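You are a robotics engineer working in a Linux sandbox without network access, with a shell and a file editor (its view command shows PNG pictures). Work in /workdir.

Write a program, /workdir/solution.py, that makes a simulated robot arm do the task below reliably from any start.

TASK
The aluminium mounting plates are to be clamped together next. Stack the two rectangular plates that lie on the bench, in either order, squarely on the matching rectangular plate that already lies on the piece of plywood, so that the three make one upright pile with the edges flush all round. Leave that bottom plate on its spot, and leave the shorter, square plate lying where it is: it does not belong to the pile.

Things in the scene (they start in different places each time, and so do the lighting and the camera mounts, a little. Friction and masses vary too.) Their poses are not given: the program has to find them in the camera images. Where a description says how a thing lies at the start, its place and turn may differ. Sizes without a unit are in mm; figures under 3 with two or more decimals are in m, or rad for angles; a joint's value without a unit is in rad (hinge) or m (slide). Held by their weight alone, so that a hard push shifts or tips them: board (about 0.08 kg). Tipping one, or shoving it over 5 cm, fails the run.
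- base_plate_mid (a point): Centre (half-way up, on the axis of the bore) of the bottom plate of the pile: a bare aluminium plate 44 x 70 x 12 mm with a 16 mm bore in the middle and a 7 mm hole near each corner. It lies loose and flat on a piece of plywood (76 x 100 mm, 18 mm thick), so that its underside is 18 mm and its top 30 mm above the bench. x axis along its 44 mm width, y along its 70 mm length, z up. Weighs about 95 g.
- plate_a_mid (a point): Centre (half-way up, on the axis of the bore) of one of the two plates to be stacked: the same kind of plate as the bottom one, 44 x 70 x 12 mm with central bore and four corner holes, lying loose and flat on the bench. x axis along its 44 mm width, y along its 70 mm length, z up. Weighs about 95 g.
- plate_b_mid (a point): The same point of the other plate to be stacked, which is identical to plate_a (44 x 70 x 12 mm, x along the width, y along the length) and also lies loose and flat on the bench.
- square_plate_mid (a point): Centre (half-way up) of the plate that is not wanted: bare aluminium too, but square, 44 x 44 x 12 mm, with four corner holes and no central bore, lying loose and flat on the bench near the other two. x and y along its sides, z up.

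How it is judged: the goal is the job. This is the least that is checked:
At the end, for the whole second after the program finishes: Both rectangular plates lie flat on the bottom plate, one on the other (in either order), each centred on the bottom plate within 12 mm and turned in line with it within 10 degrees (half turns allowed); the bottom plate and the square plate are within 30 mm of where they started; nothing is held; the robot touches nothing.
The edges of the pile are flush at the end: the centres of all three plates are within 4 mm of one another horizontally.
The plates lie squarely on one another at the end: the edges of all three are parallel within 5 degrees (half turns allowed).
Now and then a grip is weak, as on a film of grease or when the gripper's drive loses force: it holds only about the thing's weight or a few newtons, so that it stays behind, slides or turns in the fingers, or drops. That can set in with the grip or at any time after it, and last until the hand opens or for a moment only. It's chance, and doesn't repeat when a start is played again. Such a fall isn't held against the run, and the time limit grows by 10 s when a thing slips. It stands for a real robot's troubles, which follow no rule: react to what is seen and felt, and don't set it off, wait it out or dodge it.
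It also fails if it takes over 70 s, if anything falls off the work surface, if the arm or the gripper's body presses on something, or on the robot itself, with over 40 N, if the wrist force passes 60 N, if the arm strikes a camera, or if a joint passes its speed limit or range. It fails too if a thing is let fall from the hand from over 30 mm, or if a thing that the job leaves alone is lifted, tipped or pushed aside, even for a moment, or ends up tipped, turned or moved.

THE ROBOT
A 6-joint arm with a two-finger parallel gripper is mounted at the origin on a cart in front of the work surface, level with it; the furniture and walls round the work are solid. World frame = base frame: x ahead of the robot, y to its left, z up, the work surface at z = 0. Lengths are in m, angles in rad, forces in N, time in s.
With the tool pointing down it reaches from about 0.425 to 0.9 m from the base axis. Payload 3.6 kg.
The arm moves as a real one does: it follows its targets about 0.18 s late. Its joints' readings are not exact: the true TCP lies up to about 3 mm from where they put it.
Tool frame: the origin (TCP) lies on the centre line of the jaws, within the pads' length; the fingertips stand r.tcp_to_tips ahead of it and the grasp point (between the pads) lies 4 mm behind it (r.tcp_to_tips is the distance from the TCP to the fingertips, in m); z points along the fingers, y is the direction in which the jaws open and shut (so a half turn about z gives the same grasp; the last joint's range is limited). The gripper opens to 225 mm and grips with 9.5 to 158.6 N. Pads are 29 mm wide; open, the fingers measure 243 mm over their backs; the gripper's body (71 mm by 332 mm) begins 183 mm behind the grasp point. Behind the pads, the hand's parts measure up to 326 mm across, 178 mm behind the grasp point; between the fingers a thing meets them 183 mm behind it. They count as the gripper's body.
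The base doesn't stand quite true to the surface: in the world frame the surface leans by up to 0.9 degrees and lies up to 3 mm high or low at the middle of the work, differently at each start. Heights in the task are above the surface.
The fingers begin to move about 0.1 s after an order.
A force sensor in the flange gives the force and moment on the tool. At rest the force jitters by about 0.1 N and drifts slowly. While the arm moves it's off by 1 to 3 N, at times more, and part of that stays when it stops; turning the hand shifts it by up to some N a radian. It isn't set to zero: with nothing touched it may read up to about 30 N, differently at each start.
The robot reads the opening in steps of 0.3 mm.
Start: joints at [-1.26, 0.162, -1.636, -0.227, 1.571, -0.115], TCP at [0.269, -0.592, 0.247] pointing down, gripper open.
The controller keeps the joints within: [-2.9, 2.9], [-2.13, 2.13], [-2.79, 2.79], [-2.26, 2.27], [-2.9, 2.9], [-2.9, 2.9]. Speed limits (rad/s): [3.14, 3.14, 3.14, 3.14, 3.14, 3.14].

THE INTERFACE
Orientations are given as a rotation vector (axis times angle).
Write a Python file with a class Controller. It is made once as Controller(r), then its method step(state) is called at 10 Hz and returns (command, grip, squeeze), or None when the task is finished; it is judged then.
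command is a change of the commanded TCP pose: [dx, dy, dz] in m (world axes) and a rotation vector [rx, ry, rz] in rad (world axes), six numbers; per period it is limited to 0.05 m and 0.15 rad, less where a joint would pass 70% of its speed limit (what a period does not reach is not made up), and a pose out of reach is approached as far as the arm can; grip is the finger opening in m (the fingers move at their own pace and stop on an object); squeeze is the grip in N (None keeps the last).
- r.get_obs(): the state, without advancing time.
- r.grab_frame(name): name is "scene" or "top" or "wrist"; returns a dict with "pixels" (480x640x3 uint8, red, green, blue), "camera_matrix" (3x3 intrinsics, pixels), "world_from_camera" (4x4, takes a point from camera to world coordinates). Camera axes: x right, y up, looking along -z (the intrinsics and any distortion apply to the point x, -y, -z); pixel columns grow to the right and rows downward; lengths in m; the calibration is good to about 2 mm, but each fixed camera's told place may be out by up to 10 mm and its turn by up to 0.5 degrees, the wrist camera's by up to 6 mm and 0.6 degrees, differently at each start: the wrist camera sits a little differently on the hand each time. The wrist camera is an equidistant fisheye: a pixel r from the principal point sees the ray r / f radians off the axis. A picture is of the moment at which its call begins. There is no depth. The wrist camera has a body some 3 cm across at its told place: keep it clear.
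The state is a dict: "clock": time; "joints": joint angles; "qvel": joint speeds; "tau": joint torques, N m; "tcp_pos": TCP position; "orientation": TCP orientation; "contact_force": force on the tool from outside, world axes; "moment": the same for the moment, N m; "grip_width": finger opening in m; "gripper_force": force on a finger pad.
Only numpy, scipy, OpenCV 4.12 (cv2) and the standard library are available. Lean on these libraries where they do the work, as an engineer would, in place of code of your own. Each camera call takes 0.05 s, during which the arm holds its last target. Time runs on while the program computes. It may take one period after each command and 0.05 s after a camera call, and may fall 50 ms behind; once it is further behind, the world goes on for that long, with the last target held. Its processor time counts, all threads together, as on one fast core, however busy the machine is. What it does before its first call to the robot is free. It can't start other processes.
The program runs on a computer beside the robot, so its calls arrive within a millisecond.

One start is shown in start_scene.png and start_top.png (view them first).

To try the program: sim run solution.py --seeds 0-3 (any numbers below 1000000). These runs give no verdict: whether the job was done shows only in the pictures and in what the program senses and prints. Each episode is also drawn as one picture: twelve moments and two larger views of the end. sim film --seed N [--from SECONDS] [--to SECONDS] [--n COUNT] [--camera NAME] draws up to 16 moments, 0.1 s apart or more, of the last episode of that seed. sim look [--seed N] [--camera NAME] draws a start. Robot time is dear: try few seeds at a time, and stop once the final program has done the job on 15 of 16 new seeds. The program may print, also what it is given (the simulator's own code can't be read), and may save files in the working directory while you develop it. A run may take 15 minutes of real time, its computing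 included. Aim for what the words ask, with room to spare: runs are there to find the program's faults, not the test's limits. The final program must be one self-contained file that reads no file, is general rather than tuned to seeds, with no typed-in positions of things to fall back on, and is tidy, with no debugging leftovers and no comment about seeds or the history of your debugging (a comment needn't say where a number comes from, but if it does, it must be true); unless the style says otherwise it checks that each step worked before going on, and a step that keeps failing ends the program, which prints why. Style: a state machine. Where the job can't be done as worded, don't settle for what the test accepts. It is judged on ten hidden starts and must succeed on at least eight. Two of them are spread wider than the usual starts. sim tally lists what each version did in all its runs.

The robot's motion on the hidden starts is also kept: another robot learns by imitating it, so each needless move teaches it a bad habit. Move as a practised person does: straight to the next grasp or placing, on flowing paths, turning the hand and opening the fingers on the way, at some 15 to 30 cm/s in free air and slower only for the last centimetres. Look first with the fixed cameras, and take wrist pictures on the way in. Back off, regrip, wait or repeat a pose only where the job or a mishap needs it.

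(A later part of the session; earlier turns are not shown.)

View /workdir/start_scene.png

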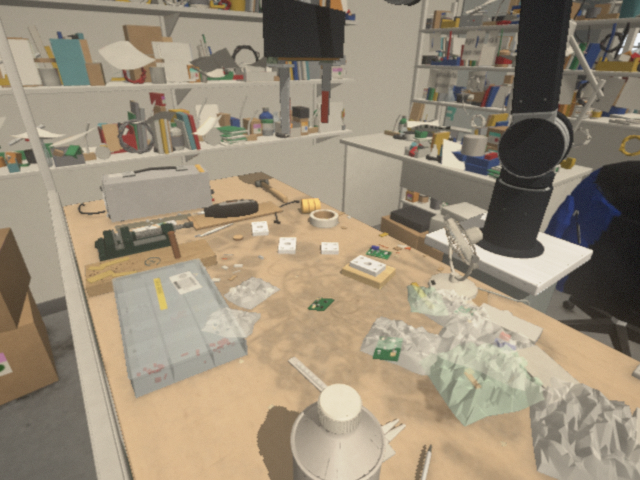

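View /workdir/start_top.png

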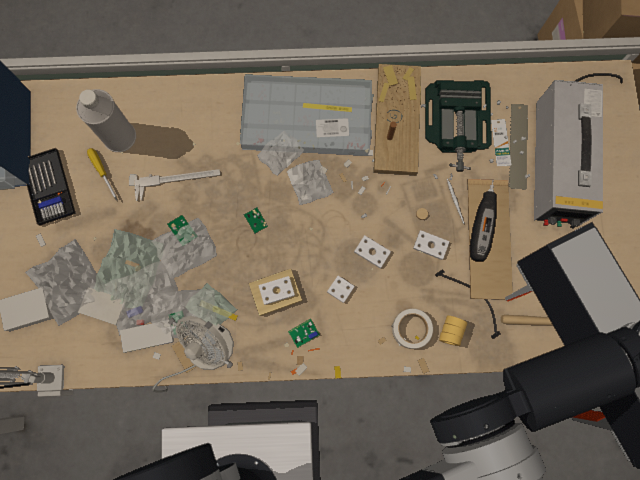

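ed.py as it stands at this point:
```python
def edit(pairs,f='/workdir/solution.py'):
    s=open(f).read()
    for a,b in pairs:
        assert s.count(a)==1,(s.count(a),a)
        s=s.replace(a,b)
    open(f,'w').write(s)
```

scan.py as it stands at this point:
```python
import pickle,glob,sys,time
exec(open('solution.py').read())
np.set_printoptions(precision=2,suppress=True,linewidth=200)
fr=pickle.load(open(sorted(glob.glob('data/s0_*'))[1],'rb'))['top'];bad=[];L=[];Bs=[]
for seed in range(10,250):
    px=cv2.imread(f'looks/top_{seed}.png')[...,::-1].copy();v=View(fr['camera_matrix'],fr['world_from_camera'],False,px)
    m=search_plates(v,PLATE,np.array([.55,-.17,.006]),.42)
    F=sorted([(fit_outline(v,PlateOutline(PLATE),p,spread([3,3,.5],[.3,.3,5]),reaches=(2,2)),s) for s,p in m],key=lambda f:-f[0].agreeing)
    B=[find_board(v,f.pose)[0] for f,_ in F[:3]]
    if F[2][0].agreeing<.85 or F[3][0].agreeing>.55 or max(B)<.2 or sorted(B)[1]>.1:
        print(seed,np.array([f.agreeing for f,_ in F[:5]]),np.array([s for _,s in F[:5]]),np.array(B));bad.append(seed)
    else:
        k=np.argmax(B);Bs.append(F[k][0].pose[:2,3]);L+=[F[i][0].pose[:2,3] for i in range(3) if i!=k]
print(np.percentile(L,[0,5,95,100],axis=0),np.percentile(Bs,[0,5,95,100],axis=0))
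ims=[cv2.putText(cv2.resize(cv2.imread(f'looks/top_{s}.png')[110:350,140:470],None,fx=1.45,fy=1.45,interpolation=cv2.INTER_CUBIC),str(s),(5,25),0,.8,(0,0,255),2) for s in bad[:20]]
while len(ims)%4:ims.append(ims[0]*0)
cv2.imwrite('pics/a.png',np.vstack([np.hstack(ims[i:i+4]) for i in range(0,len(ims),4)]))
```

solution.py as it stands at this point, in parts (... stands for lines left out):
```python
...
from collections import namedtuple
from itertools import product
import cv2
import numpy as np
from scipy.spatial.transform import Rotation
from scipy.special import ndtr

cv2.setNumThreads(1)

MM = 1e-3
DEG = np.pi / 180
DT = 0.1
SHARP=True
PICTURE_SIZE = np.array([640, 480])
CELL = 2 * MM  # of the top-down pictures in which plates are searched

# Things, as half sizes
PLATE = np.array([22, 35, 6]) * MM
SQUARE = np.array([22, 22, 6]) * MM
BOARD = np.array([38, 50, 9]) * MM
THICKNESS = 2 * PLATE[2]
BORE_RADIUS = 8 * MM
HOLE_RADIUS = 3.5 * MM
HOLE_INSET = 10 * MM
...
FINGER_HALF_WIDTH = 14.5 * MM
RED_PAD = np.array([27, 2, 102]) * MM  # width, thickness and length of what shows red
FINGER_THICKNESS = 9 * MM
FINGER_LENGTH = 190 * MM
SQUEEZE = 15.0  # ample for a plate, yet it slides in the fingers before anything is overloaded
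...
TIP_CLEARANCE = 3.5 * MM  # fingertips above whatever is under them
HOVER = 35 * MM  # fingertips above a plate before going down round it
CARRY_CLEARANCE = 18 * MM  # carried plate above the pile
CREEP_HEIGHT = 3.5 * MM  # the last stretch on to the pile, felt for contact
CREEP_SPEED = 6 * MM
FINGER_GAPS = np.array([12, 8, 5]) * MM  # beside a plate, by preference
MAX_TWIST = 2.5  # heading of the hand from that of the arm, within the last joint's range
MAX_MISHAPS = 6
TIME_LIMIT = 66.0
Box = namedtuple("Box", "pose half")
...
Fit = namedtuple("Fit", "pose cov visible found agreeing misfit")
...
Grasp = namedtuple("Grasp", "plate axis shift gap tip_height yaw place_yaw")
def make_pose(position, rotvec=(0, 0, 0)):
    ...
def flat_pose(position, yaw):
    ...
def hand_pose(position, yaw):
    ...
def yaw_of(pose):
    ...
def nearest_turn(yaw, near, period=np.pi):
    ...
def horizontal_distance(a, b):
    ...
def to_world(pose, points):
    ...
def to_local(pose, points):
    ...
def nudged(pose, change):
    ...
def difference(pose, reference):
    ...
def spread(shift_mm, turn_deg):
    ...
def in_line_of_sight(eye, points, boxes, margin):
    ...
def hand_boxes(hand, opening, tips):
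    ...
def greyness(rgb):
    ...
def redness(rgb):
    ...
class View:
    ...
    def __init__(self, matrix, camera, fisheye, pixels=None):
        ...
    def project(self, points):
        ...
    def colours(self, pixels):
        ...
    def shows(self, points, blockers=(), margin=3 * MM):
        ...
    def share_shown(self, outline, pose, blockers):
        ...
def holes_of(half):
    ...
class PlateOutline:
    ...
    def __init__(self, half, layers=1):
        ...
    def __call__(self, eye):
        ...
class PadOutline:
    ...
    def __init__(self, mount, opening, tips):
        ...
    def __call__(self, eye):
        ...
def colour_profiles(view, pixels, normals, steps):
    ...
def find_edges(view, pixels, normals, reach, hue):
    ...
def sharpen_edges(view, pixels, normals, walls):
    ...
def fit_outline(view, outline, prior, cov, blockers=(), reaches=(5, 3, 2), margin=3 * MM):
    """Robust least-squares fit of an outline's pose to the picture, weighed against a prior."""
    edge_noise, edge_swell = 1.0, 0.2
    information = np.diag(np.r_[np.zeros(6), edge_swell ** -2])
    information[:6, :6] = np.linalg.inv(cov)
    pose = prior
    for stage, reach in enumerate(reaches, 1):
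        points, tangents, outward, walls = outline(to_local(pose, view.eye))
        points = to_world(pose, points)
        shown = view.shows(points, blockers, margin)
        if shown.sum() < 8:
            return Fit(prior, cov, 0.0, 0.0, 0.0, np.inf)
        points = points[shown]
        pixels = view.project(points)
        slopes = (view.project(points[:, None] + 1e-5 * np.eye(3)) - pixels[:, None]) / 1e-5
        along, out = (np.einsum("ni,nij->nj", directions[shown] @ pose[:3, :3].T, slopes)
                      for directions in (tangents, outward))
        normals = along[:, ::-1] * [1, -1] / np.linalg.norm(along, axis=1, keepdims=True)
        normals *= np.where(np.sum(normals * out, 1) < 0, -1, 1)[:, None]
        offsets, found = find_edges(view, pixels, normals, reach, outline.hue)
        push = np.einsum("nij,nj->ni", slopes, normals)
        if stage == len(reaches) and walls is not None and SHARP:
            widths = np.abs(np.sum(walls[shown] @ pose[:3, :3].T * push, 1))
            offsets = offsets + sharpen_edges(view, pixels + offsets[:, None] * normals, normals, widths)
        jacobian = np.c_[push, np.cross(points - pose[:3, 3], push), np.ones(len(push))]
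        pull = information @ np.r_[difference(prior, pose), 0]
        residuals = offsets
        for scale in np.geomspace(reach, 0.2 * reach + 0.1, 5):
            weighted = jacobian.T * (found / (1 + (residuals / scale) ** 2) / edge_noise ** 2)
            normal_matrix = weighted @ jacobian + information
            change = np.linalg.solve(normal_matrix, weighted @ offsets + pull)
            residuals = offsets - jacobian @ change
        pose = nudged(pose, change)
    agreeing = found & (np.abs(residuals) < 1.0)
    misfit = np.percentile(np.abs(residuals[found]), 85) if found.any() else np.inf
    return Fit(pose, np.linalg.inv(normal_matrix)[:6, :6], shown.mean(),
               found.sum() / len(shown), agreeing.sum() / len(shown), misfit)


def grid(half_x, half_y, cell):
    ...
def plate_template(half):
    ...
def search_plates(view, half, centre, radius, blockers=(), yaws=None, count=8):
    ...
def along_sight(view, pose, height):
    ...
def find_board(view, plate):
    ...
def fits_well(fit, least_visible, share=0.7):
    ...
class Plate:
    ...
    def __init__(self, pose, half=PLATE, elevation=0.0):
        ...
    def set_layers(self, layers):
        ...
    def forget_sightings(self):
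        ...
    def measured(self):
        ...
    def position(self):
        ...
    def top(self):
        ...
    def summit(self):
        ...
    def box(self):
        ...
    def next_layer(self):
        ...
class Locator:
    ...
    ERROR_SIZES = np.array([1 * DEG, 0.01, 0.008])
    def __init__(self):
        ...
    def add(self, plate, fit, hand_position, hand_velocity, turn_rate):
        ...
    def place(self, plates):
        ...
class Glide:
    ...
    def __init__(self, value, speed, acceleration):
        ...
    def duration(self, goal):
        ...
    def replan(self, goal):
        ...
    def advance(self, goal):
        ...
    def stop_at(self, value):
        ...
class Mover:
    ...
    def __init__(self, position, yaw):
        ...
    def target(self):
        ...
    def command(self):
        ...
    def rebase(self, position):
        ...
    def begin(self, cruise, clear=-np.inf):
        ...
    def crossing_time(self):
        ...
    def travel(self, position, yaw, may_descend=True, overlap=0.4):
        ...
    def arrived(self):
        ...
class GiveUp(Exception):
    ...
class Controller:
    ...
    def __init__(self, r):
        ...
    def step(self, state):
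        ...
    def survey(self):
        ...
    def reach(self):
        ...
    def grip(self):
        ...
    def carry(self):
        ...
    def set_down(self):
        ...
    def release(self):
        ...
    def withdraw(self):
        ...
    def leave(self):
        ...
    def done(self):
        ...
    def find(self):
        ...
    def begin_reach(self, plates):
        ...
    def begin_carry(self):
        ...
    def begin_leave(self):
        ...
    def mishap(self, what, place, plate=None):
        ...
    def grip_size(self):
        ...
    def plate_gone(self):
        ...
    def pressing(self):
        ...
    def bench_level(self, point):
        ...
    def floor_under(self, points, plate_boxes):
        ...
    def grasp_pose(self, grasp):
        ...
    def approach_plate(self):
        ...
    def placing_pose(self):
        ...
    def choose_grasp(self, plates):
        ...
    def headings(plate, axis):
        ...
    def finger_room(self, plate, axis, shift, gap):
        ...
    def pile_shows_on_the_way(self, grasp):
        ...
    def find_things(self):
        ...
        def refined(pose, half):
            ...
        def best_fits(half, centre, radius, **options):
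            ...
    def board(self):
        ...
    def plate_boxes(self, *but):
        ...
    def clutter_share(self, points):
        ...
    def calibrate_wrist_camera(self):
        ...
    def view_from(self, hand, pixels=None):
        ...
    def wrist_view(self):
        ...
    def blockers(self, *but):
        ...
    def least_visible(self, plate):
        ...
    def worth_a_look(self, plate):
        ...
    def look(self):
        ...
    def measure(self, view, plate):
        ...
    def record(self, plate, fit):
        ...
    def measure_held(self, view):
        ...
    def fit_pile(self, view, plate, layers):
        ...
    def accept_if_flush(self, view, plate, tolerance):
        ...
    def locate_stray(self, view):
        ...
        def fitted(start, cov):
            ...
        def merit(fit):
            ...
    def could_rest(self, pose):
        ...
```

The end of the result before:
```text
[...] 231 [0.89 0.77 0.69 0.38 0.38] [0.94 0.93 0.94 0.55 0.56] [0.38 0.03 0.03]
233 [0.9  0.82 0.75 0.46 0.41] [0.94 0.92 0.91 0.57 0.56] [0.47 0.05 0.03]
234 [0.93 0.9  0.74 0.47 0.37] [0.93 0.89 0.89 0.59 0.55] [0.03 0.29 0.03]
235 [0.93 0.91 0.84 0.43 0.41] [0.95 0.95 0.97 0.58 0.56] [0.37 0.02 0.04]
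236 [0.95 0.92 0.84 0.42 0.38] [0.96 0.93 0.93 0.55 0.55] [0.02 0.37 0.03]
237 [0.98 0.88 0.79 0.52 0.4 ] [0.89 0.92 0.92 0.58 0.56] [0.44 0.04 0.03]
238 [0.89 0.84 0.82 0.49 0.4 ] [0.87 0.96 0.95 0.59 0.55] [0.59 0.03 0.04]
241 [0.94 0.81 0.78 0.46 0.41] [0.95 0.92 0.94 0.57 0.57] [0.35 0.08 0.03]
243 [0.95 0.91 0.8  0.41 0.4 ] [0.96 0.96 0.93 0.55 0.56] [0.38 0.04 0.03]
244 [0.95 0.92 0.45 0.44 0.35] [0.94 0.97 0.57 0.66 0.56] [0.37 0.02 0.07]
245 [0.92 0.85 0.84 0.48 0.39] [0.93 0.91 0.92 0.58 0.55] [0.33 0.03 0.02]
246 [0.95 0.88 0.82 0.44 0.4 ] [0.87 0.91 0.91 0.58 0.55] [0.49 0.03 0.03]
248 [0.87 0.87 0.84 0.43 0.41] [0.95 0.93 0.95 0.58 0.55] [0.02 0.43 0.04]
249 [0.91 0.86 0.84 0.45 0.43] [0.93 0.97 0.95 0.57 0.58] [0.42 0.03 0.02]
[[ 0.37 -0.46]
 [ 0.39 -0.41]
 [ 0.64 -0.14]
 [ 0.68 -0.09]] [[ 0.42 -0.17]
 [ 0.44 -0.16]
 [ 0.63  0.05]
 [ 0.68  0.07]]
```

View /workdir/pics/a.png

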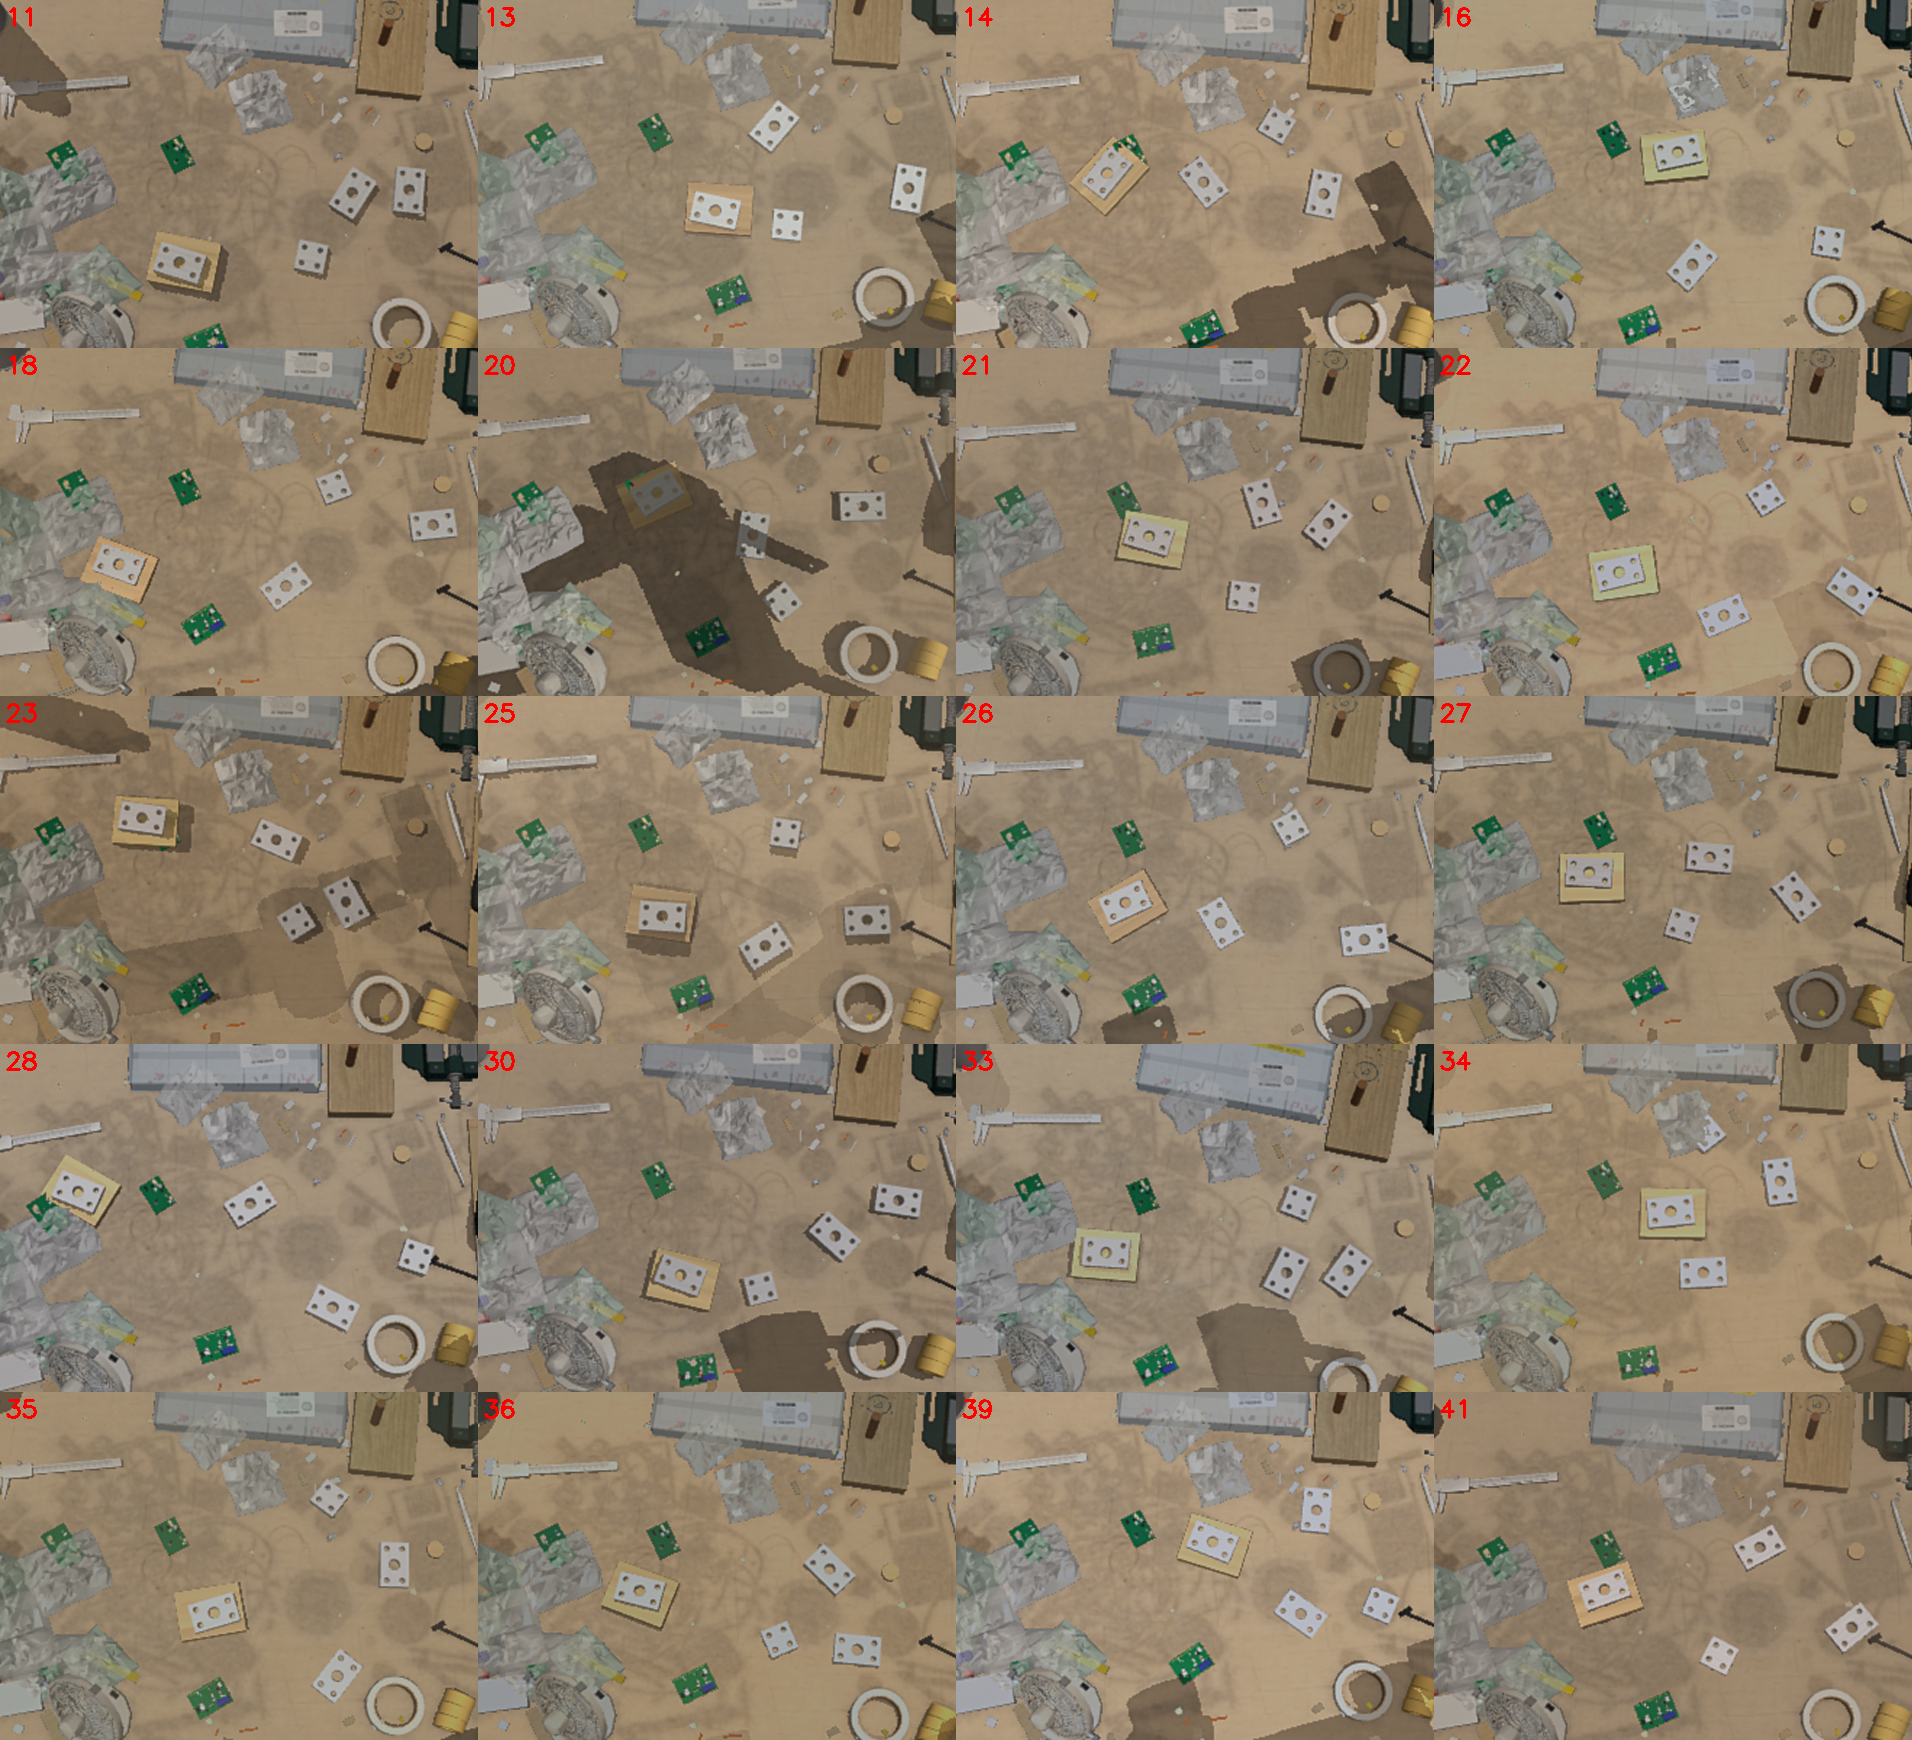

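```bash
cd /workdir; python3 - <<'E'
from ed import edit
edit([("walls is not None and SHARP:","walls is not None and view.fisheye:"),("SHARP=True\n","")])
import cv2,numpy as np
bad=[16,55,124,138,168,206,244,126,103,91,109,171]
ims=[cv2.putText(cv2.resize(cv2.imread(f'looks/top_{s}.png')[115:235,255:375],None,fx=4,fy=4,interpolation=cv2.INTER_CUBIC),str(s),(5,25),0,.8,(0,0,255),2) for s in bad]
cv2.imwrite('pics/a.png',np.vstack([np.hstack(ims[i:i+4]) for i in range(0,len(ims),4)]))
E
python3 scan.py | head -40; python3 - <<'E'
import cv2,numpy as np
bad=[16,55,124,138,168,206,244,126,103,91,109,171]
ims=[cv2.putText(cv2.resize(cv2.imread(f'/workdir/looks/top_{s}.png')[115:235,255:375],None,fx=4,fy=4,interpolation=cv2.INTER_CUBIC),str(s),(5,25),0,.8,(0,0,255),2) for s in bad]
cv2.imwrite('/workdir/pics/b.png',np.vstack([np.hstack(ims[i:i+4]) for i in range(0,len(ims),4)]))
E
```

View /workdir/pics/b.png

```text
16 [1.   1.   0.46 0.41 0.4 ] [0.93 0.93 0.56 0.55 0.57] [0.28 0.02 0.07]
51 [1.   1.   1.   0.65 0.45] [0.96 0.92 0.92 0.75 0.57] [0.03 0.03 0.46]
55 [1.   1.   0.52 0.46 0.4 ] [0.94 0.92 0.71 0.56 0.55] [0.02 0.38 0.05]
61 [1.   1.   0.78 0.51 0.5 ] [0.94 0.93 0.79 0.58 0.54] [0.43 0.03 0.04]
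65 [0.98 0.9  0.83 0.48 0.41] [0.91 0.95 0.93 0.59 0.55] [0.42 0.02 0.04]
72 [1.   0.97 0.83 0.42 0.4 ] [0.93 0.93 0.88 0.61 0.55] [0.43 0.03 0.03]
76 [0.98 0.94 0.82 0.48 0.4 ] [0.9  0.92 0.82 0.58 0.54] [0.03 0.03 0.31]
91 [1.   0.98 0.76 0.48 0.41] [0.93 0.86 0.75 0.57 0.57] [0.02 0.33 0.04]
103 [1.   0.98 0.73 0.5  0.41] [0.91 0.95 0.77 0.57 0.55] [0.39 0.03 0.03]
109 [1.   1.   0.78 0.48 0.41] [0.93 0.93 0.8  0.59 0.54] [0.47 0.03 0.04]
112 [1.   0.99 0.82 0.45 0.41] [0.94 0.95 0.8  0.58 0.56] [0.43 0.04 0.04]
124 [0.99 0.99 0.48 0.47 0.41] [0.94 0.91 0.56 0.73 0.55] [0.03 0.45 0.1 ]
126 [1.   1.   0.67 0.46 0.42] [0.96 0.88 0.71 0.58 0.54] [0.02 0.41 0.03]
138 [1.   1.   0.43 0.39 0.37] [0.97 0.95 0.56 0.57 0.55] [0.02 0.36 0.04]
168 [1.   1.   0.51 0.49 0.4 ] [0.93 0.93 0.65 0.59 0.53] [0.03 0.49 0.06]
169 [1.   1.   0.94 0.65 0.42] [0.94 0.92 0.85 0.7  0.6 ] [0.03 0.03 0.36]
171 [1.   0.98 0.85 0.37 0.36] [0.96 0.89 0.86 0.56 0.55] [0.04 0.39 0.04]
193 [1.   1.   0.99 0.57 0.44] [0.97 0.95 0.88 0.72 0.62] [0.02 0.02 0.4 ]
206 [0.98 0.97 0.48 0.41 0.39] [0.91 0.97 0.72 0.56 0.56] [0.39 0.03 0.04]
229 [1.   0.98 0.82 0.45 0.42] [0.93 0.94 0.86 0.59 0.55] [0.4  0.02 0.04]
234 [1.   0.96 0.81 0.5  0.39] [0.89 0.93 0.89 0.59 0.55] [0.29 0.03 0.03]
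244 [1.  1.  0.6 0.5 0.4] [0.97 0.94 0.66 0.57 0.56] [0.02 0.36 0.07]
[[ 0.36 -0.46]
 [ 0.41 -0.42]
 [ 0.64 -0.15]
 [ 0.7  -0.08]] [[ 0.42 -0.18]
 [ 0.44 -0.16]
 [ 0.63  0.06]
 [ 0.65  0.11]]
```

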